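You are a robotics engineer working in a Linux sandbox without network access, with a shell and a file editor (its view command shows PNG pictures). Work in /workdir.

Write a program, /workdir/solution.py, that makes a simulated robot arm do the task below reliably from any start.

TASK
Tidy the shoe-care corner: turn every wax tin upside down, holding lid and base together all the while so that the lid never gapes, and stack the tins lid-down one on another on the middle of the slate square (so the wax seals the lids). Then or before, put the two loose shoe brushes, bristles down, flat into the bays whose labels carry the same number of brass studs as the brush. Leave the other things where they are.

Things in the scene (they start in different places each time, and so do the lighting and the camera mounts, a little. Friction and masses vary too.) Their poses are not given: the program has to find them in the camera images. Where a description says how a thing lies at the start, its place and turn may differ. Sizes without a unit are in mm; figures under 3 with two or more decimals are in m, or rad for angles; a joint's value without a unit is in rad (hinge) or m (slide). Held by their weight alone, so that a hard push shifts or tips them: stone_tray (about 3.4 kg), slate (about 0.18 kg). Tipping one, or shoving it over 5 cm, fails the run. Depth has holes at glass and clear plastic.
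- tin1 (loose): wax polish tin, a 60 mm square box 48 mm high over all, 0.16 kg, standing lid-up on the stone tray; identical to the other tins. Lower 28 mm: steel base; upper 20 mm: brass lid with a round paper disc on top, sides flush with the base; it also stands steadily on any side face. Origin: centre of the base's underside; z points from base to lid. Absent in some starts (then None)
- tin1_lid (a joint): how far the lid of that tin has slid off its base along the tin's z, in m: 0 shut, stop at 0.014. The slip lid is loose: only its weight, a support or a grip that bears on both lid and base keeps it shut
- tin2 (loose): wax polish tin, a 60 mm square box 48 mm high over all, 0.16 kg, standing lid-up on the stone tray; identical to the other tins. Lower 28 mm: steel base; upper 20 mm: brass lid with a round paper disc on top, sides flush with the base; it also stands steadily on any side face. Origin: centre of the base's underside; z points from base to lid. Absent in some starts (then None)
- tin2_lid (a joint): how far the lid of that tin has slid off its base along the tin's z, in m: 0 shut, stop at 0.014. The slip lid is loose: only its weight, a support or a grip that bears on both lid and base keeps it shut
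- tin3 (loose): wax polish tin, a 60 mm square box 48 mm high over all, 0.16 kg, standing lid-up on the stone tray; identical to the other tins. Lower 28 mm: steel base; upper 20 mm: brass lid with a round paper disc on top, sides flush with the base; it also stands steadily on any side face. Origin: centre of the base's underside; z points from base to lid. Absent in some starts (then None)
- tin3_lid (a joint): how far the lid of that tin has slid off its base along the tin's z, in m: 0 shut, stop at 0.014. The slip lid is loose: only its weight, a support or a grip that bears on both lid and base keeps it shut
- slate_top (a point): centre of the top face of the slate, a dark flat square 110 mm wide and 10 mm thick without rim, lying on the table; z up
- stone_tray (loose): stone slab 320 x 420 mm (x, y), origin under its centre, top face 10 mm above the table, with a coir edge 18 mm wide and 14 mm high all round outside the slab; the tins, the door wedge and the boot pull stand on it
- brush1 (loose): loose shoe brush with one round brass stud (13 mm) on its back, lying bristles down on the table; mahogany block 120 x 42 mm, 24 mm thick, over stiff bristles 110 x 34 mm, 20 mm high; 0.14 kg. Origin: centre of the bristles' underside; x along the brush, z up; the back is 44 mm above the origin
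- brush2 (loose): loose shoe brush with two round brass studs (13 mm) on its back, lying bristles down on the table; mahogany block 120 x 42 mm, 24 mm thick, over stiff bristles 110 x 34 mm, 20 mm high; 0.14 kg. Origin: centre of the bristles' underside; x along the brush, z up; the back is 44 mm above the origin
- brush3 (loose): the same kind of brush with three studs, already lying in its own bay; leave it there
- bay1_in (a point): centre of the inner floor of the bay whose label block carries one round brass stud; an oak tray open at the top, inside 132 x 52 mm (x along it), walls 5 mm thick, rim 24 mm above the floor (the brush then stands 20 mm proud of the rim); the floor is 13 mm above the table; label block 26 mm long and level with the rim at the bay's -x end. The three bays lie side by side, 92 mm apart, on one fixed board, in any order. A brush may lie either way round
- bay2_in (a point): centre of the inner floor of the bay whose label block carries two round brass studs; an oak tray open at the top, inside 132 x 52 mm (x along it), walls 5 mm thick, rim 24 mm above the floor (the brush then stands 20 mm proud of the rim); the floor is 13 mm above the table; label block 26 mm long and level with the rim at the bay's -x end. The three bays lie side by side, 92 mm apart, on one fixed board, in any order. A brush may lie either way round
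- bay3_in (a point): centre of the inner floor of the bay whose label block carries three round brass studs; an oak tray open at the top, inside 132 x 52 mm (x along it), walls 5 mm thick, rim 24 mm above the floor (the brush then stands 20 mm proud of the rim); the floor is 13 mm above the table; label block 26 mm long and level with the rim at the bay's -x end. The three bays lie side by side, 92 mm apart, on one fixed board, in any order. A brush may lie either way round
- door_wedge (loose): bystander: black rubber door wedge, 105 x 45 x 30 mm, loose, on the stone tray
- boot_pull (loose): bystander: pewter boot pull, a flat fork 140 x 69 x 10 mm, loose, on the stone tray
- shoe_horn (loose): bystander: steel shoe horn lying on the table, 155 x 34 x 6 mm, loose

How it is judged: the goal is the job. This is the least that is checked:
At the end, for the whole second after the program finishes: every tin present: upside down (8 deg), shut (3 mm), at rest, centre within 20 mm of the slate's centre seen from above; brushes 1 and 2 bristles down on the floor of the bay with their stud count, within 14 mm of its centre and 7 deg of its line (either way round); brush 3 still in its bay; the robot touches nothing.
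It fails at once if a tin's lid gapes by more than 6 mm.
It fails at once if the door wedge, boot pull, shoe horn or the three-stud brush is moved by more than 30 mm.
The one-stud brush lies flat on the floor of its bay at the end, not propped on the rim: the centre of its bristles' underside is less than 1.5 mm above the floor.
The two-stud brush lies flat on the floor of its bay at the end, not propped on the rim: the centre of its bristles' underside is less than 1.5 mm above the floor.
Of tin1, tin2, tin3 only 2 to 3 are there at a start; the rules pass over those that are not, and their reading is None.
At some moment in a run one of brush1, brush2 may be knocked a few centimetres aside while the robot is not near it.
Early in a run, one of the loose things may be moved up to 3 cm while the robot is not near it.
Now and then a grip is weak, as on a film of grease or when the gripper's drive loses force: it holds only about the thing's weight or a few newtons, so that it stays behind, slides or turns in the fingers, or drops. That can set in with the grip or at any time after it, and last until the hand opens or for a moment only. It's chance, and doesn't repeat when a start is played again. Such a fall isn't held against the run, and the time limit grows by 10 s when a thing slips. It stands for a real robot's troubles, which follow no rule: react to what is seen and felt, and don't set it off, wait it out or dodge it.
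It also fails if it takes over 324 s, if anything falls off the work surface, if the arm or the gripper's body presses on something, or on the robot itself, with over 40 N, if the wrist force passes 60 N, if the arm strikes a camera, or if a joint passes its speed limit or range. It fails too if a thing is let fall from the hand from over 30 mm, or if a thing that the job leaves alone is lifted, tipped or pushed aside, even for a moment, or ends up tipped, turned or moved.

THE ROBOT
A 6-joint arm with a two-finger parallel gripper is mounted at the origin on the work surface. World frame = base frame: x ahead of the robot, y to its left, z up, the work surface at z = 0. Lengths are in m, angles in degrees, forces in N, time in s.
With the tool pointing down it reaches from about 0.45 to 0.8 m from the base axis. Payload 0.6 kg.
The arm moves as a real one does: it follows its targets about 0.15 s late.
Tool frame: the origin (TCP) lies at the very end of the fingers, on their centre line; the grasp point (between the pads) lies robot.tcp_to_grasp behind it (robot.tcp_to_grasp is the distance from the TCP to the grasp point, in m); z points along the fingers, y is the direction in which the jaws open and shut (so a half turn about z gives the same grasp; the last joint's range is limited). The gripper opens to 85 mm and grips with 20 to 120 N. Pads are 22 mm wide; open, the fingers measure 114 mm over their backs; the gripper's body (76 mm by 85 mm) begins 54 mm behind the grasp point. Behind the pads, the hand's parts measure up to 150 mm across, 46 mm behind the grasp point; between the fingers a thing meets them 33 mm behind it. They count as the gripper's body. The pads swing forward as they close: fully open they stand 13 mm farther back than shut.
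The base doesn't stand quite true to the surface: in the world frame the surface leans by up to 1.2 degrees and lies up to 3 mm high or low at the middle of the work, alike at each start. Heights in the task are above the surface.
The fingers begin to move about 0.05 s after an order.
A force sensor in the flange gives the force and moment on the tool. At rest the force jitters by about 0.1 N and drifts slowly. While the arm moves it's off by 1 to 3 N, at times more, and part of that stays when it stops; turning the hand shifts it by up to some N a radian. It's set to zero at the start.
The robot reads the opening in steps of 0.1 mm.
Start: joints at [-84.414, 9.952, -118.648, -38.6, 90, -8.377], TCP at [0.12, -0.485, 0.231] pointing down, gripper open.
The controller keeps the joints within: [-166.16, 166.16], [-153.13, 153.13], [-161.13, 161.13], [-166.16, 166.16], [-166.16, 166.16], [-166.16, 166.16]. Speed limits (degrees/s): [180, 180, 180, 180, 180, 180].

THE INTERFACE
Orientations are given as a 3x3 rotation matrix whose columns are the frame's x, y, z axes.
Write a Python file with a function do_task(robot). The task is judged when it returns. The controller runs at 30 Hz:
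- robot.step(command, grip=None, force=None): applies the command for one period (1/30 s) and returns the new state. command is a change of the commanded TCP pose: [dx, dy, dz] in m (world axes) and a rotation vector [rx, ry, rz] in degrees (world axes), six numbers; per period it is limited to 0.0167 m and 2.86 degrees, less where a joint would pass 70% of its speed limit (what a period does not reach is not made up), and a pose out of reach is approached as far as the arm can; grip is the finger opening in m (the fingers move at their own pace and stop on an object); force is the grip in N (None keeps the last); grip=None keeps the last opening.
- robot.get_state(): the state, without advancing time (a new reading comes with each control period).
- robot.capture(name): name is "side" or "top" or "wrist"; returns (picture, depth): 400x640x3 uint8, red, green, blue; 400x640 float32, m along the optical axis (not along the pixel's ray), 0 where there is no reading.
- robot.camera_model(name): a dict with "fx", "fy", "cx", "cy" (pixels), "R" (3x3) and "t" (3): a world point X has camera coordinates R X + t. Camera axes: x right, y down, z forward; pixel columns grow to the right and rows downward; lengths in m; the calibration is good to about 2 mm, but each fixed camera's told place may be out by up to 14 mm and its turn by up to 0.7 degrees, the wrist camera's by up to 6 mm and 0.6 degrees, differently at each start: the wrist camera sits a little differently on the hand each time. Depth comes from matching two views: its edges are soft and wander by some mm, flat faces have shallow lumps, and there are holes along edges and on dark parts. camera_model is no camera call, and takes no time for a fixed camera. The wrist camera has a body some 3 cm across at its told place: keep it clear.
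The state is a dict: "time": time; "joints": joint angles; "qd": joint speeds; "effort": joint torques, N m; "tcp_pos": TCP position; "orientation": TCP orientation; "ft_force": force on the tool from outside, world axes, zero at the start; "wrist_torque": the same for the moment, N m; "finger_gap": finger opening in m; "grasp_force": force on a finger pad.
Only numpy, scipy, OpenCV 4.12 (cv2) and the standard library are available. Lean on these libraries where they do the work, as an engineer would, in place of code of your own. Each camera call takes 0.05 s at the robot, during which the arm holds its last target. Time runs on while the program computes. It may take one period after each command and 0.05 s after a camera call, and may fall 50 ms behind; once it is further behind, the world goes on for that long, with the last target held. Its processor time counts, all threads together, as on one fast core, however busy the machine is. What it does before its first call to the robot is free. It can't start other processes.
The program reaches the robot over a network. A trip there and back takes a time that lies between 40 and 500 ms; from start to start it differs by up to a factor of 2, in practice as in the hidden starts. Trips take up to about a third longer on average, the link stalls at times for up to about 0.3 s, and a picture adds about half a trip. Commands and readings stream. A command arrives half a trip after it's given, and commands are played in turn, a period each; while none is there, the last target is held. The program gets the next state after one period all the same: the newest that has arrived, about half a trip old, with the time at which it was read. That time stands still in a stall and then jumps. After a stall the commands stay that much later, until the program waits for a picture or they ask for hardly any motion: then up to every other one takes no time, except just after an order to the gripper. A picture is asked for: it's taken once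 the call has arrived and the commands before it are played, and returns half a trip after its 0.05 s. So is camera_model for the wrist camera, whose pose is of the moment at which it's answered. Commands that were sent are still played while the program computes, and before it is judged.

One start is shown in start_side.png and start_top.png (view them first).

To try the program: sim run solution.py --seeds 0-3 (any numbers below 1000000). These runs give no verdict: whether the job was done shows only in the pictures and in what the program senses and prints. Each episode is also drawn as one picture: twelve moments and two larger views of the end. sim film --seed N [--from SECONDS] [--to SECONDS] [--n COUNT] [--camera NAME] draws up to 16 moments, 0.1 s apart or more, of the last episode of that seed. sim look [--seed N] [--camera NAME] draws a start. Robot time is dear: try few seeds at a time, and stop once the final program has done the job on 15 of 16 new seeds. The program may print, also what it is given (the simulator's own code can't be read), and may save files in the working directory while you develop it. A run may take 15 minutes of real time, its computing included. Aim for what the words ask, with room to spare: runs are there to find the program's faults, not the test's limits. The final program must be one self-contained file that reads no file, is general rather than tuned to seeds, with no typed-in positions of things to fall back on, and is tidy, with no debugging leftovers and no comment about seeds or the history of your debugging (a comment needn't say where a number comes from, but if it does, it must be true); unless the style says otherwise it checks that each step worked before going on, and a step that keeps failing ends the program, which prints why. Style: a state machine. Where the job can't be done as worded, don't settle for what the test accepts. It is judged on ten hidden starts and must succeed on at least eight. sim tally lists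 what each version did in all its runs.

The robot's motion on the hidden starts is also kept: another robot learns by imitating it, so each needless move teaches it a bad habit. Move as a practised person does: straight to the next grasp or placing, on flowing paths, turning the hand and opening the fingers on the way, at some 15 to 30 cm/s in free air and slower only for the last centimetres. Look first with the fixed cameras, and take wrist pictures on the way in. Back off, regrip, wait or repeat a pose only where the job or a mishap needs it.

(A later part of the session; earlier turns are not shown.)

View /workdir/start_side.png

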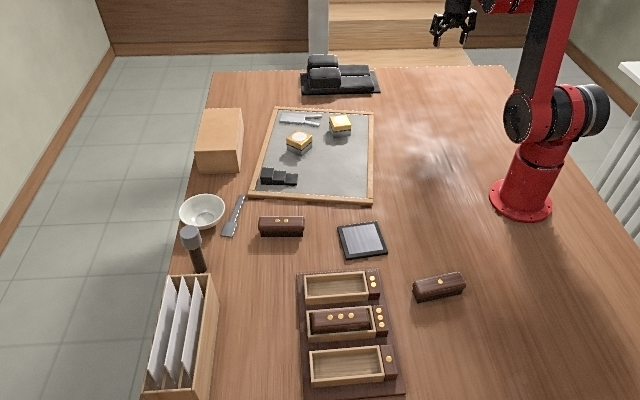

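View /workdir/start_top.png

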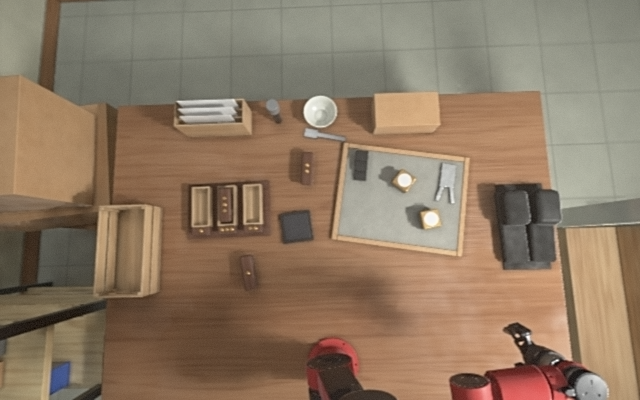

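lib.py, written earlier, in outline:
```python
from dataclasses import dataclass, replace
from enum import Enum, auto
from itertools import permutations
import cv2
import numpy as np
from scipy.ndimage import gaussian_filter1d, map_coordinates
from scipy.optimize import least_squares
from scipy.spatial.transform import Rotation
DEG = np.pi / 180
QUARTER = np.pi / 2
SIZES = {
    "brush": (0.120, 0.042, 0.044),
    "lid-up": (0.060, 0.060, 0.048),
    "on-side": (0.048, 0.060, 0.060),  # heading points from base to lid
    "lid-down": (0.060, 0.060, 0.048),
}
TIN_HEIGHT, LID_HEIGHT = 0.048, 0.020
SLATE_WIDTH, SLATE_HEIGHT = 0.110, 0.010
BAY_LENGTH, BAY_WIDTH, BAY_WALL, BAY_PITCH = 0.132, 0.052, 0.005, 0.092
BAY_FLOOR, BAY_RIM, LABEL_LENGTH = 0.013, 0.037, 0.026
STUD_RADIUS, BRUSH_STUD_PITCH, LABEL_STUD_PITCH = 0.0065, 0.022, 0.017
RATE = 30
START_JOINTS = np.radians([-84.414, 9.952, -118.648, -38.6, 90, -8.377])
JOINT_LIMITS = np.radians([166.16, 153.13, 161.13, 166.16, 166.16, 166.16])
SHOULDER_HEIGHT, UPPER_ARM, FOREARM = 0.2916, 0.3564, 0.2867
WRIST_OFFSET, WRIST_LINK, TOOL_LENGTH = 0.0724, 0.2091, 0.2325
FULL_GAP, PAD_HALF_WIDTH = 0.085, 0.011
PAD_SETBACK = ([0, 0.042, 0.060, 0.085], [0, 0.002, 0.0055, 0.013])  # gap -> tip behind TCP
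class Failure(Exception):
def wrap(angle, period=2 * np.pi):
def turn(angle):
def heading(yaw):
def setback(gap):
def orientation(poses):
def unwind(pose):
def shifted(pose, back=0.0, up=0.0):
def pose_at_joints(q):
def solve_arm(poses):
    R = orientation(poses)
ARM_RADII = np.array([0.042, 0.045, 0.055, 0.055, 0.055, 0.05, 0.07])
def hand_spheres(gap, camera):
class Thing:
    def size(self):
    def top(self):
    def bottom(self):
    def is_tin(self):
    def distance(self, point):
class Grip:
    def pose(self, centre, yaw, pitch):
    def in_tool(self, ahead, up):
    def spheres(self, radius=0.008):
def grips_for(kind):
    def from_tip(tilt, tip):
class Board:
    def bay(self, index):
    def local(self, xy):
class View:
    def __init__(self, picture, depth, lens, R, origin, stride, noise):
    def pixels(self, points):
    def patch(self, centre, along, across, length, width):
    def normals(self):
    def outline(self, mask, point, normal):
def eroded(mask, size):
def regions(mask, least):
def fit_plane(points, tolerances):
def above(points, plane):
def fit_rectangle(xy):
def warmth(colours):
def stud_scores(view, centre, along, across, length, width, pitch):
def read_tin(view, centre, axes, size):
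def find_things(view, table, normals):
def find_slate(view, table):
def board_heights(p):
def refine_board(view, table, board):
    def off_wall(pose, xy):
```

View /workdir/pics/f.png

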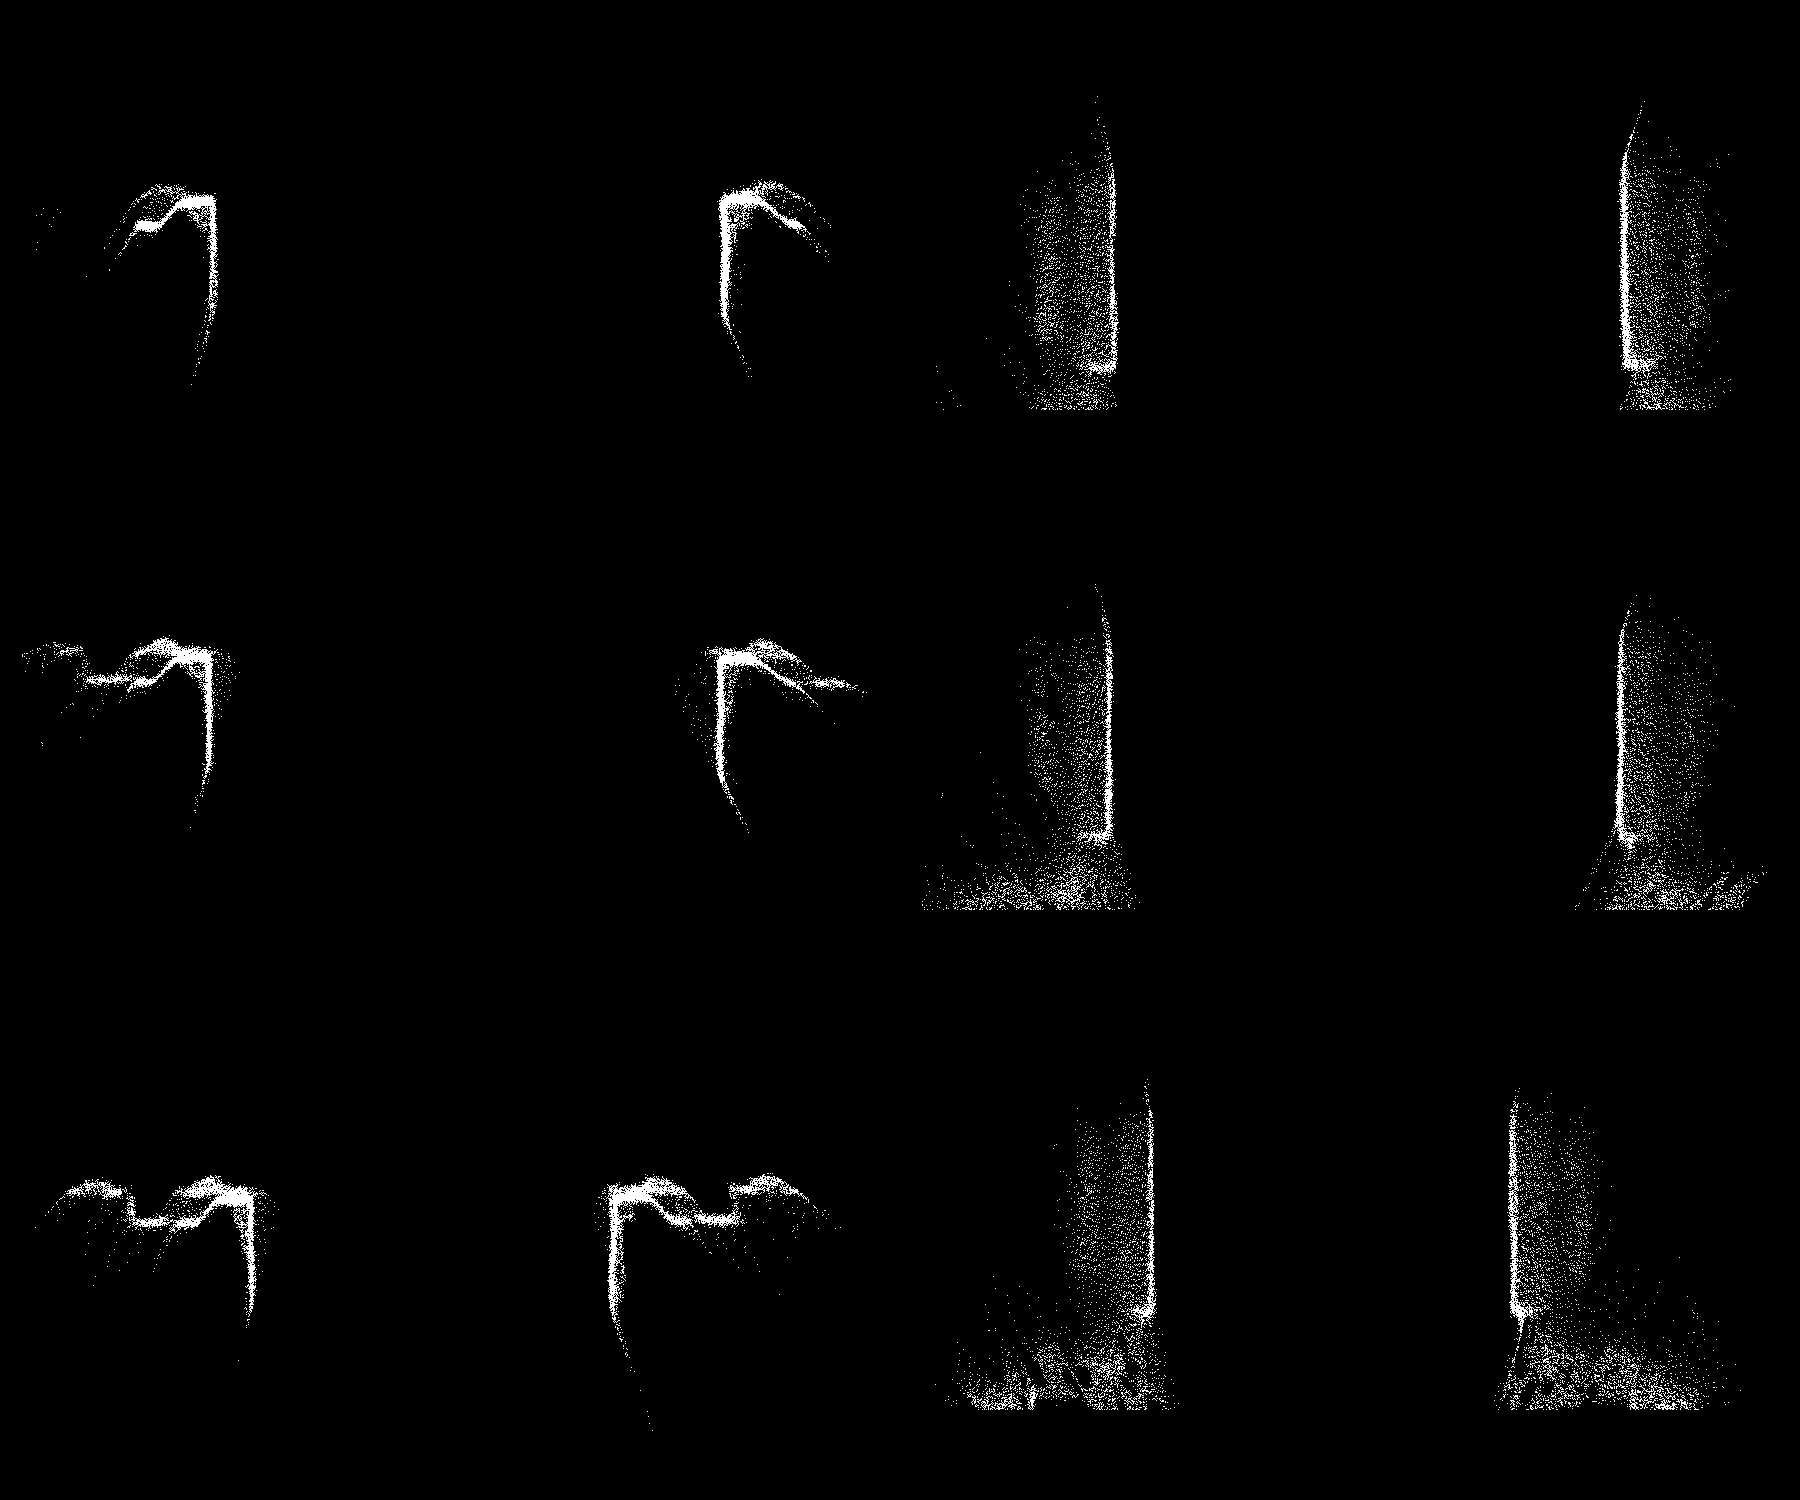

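```bash
cd /workdir; cat > ex2.py <<'E'
import numpy as np, pickle
from scipy.spatial.transform import Rotation as Ro
def do_task(robot):
    s=robot.get_state(); caps=[]
    D=np.array([[1,0,0],[0,-1,0],[0,0,-1.]])
    def E(yaw,tilt): return Ro.from_euler('z',yaw,degrees=True).as_matrix()@D@Ro.from_euler('y',tilt,degrees=True).as_matrix()
    cur=[np.array([.12,-.485,.231]), E(-84.414+8.377,0)]
    def cap():
        a=robot.get_state();c=robot.capture('wrist');b=robot.get_state();m=robot.camera_model('wrist');d=robot.get_state()
        print('cap',a['time'],b['time'],d['time'],np.round(1000*(a['tcp_pos']-cur[0]),2),np.round(1000*(b['tcp_pos']-cur[0]),2),np.round(1000*(d['tcp_pos']-cur[0]),2),np.abs(b['qd']).max());caps.append((c,m,d))
    def go(p,R,T,hold=4,grip=None):
        p0,R0=cur[0].copy(),cur[1].copy(); rv=Ro.from_matrix(R@R0.T).as_rotvec(); n=int(T*30)
        for i in range(1,n+1+hold):
            u=min(i/n,1); u=u*u*(3-2*u)
            pp=p0+u*(np.array(p)-p0); RR=Ro.from_rotvec(u*rv).as_matrix()@R0
            s=robot.step(np.r_[pp-cur[0],Ro.from_matrix(RR@cur[1].T).as_rotvec(degrees=True)],grip=grip); cur[0],cur[1]=pp,RR
    def touch():
        f0=robot.get_state()['ft_force'][2];n=0
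        for i in range(120):
            s=robot.step([0,0,-.00033*(n==0),0,0,0]);cur[0][2]-=.00033*(n==0)
            if s['ft_force'][2]-f0>4 or n: n+=1
            if n or i%4==0:print('%.2f cmd %.2f z %.2f f %.1f'%(s['time'],cur[0][2]*1000,s['tcp_pos'][2]*1000,s['ft_force'][2]-f0))
            if n>20:break
    cap()
    go([.5,-.2,.18],E(0,0),2.5);cap()
    go([.42,.03,.1],E(0,0),1.5,grip=0.);cap()
    go([.42,.03,.006],E(0,0),1,hold=12);touch()
    go([.42,.03,.03],E(0,0),.5,hold=30,grip=None);go([.42,.03,.03],E(0,0),.5,hold=20,grip=.085)
    go([.42,.03,-.005],E(0,0),1,hold=12);touch()
    go([.42,.03,.1],E(0,0),.7);cap()
    pickle.dump(caps,open('data/ex2.pk','wb'))
E
sim run ex2.py --seeds 1
cat > t2.py <<'E'
from lib import *
import pickle
caps=pickle.load(open('data/ex2.pk','rb'))
def toolview(c,m,s):
    R=s['orientation'];return View(c[0],c[1],m,R.T@m['R'].T,R.T@(-m['R'].T@m['t']-s['tcp_pos']),1,.001)
for c,m,s in caps:
    if s['finger_gap']>.08:print(mount_error(toolview(c,m,s),s['finger_gap']))
    v=View(*c,m,m['R'].T,-m['R'].T@m['t'],2,.001);p=v.points[v.valid];p=p[(np.hypot(p[:,0]-.42,p[:,1]-.03)<.03)&(p[:,2]<.02)]
    if len(p):print('table',np.median(p[:,2]))
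D=[pickle.load(open(f'data/c{i}.pk','rb')) for i in range(12)];o=[]
for d in D:
    (im,dp),m=d['top'];v=View(im,dp,m,m['R'].T,-m['R'].T@m['t'],1,.003)
    p=v.points;near=v.valid&(abs(p[...,2])<.05)&(np.hypot(p[...,0],p[...,1])<.85)&(p[...,0]>0)
    table=fit_plane(p[near][::7],(.02,.01,.005,.004,.003));h=above(p,table)
    w=warmth(v.colour);o.append(np.hstack([np.clip(128+w*400,0,255)[150:260,220:360],np.clip(h*12000+40,0,255)[150:260,220:360]]))
cv2.imwrite('pics/f.png',cv2.resize(np.vstack([np.hstack(o[i*3:i*3+3]) for i in range(4)]),None,fx=2,fy=2))
E
python3 t2.py
```

View /workdir/pics/f.png

```text
seed 1: ran (16.14 s)
  peaks (forces smoothed over 0.04 s; joint_speed as a share of its limit): {'wrist_N': 29.61, 'joint_speed': 0.36}
  printed:
    cap 0.0 0.125 0.2 [-0.28  5.06 -7.6 ] [-0.3   5.27 -7.88] [-0.29  5.06 -7.61] 0.3065376903559217
    cap 2.8333 3.0 3.0667 [-2.28 -1.84  0.41] [-0.28 -0.7   0.32] [-0.12 -0.67  0.36] 0.5363462426755472
    cap 4.7 4.8583 4.9333 [ 2.68 -3.86  2.61] [ 1.22 -0.98  1.16] [ 0.97 -0.79  0.94] 1.209344687587392
    6.37 cmd 5.67 z 6.71 f -0.1
    6.50 cmd 4.35 z 6.61 f 0.2
    6.63 cmd 3.03 z 5.52 f 0.3
    6.77 cmd 1.71 z 4.16 f 0.6
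    6.90 cmd 0.39 z 2.81 f -0.0
    7.03 cmd -0.93 z 1.49 f 0.2
    7.17 cmd -2.25 z 0.18 f 0.1
    7.23 cmd -2.91 z -0.43 f 4.9
    7.27 cmd -2.91 z -0.45 f 7.1
    7.30 cmd -2.91 z -0.47 f 11.8
    7.33 cmd -2.91 z -0.48 f 15.7
    7.37 cmd -2.91 z -0.50 f 19.6
    7.40 cmd -2.91 z -0.51 f 22.1
    7.43 cmd -2.91 z -0.51 f 24.1
    7.47 cmd -2.91 z -0.52 f 25.2
    7.50 cmd -2.91 z -0.52 f 25.8
    7.53 cmd -2.91 z -0.53 f 25.6
    7.57 cmd -2.91 z -0.53 f 26.1
    7.60 cmd -2.91 z -0.53 f 26.3
    7.63 cmd -2.91 z -0.53 f 26.3
    7.67 cmd -2.91 z -0.53 f 26.3
    7.70 cmd -2.91 z -0.53 f 26.3
    7.73 cmd -2.91 z -0.53 f 26.4
    7.77 cmd -2.91 z -0.53 f 26.4
    7.80 cmd -2.91 z -0.53 f 26.7
    7.83 cmd -2.91 z -0.54 f 26.3
    7.87 cmd -2.91 z -0.53 f 26.6
    7.90 cmd -2.91 z -0.53 f 26.4
    12.00 cmd -5.33 z -4.51 f -0.2
    12.13 cmd -6.65 z -4.59 f 0.0
    12.27 cmd -7.97 z -5.52 f 0.0
    12.40 cmd -9.29 z -6.87 f 0.7
    12.53 cmd -10.61 z -8.21 f 0.9
    12.67 cmd -11.93 z -9.51 f 1.2
    12.80 cmd -13.25 z -10.83 f 0.5
    12.93 cmd -14.57 z -12.14 f 0.4
    13.07 cmd -15.89 z -13.37 f 4.3
    13.10 cmd -15.89 z -13.41 f 5.6
    13.13 cmd -15.89 z -13.47 f 10.8
    13.17 cmd -15.89 z -13.51 f 13.4
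    13.20 cmd -15.89 z -13.53 f 16.8
    13.23 cmd -15.89 z -13.55 f 19.3
    13.27 cmd -15.89 z -13.56 f 20.9
    13.30 cmd -15.89 z -13.57 f 22.2
    13.33 cmd -15.89 z -13.58 f 22.7
    13.37 cmd -15.89 z -13.58 f 23.1
    13.40 cmd -15.89 z -13.58 f 23.3
    13.43 cmd -15.89 z -13.58 f 23.3
    13.47 cmd -15.89 z -13.58 f 23.4
    13.50 cmd -15.89 z -13.58 f 23.4
    13.53 cmd -15.89 z -13.58 f 23.6
    13.57 cmd -15.89 z -13.58 f 23.4
    13.60 cmd -15.89 z -13.58 f 23.5
    13.63 cmd -15.89 z -13.58 f 23.3
    13.67 cmd -15.89 z -13.58 f 23.5
    13.70 cmd -15.89 z -13.57 f 23.3
    13.73 cmd -15.89 z -13.58 f 23.4
    cap 14.5667 14.7333 14.8083 [ 0.37 -0.34 -6.84] [-0.85 -0.27 -1.08] [-0.93 -0.26 -0.98] 4.606989940150842
seed 1 drawn, picture: /workdir/pics/film_14_1.png
1 run
(array([-0.00226776, -0.00288247, -0.0048    ]), np.float32(-0.008488))
(array([-0.00224192, -0.00285096, -0.0048    ]), np.float32(-0.005699788))
table 0.00044986606
table -0.00044491142
(array([-0.00232987, -0.00286954, -0.0042    ]), np.float32(-0.0036453968))
table 0.0012040734
[ WARN:0@0.508] global loadsave.cpp:1063 imwrite_ Unsupported depth image for selected encoder is fallbacked to CV_8U.
```

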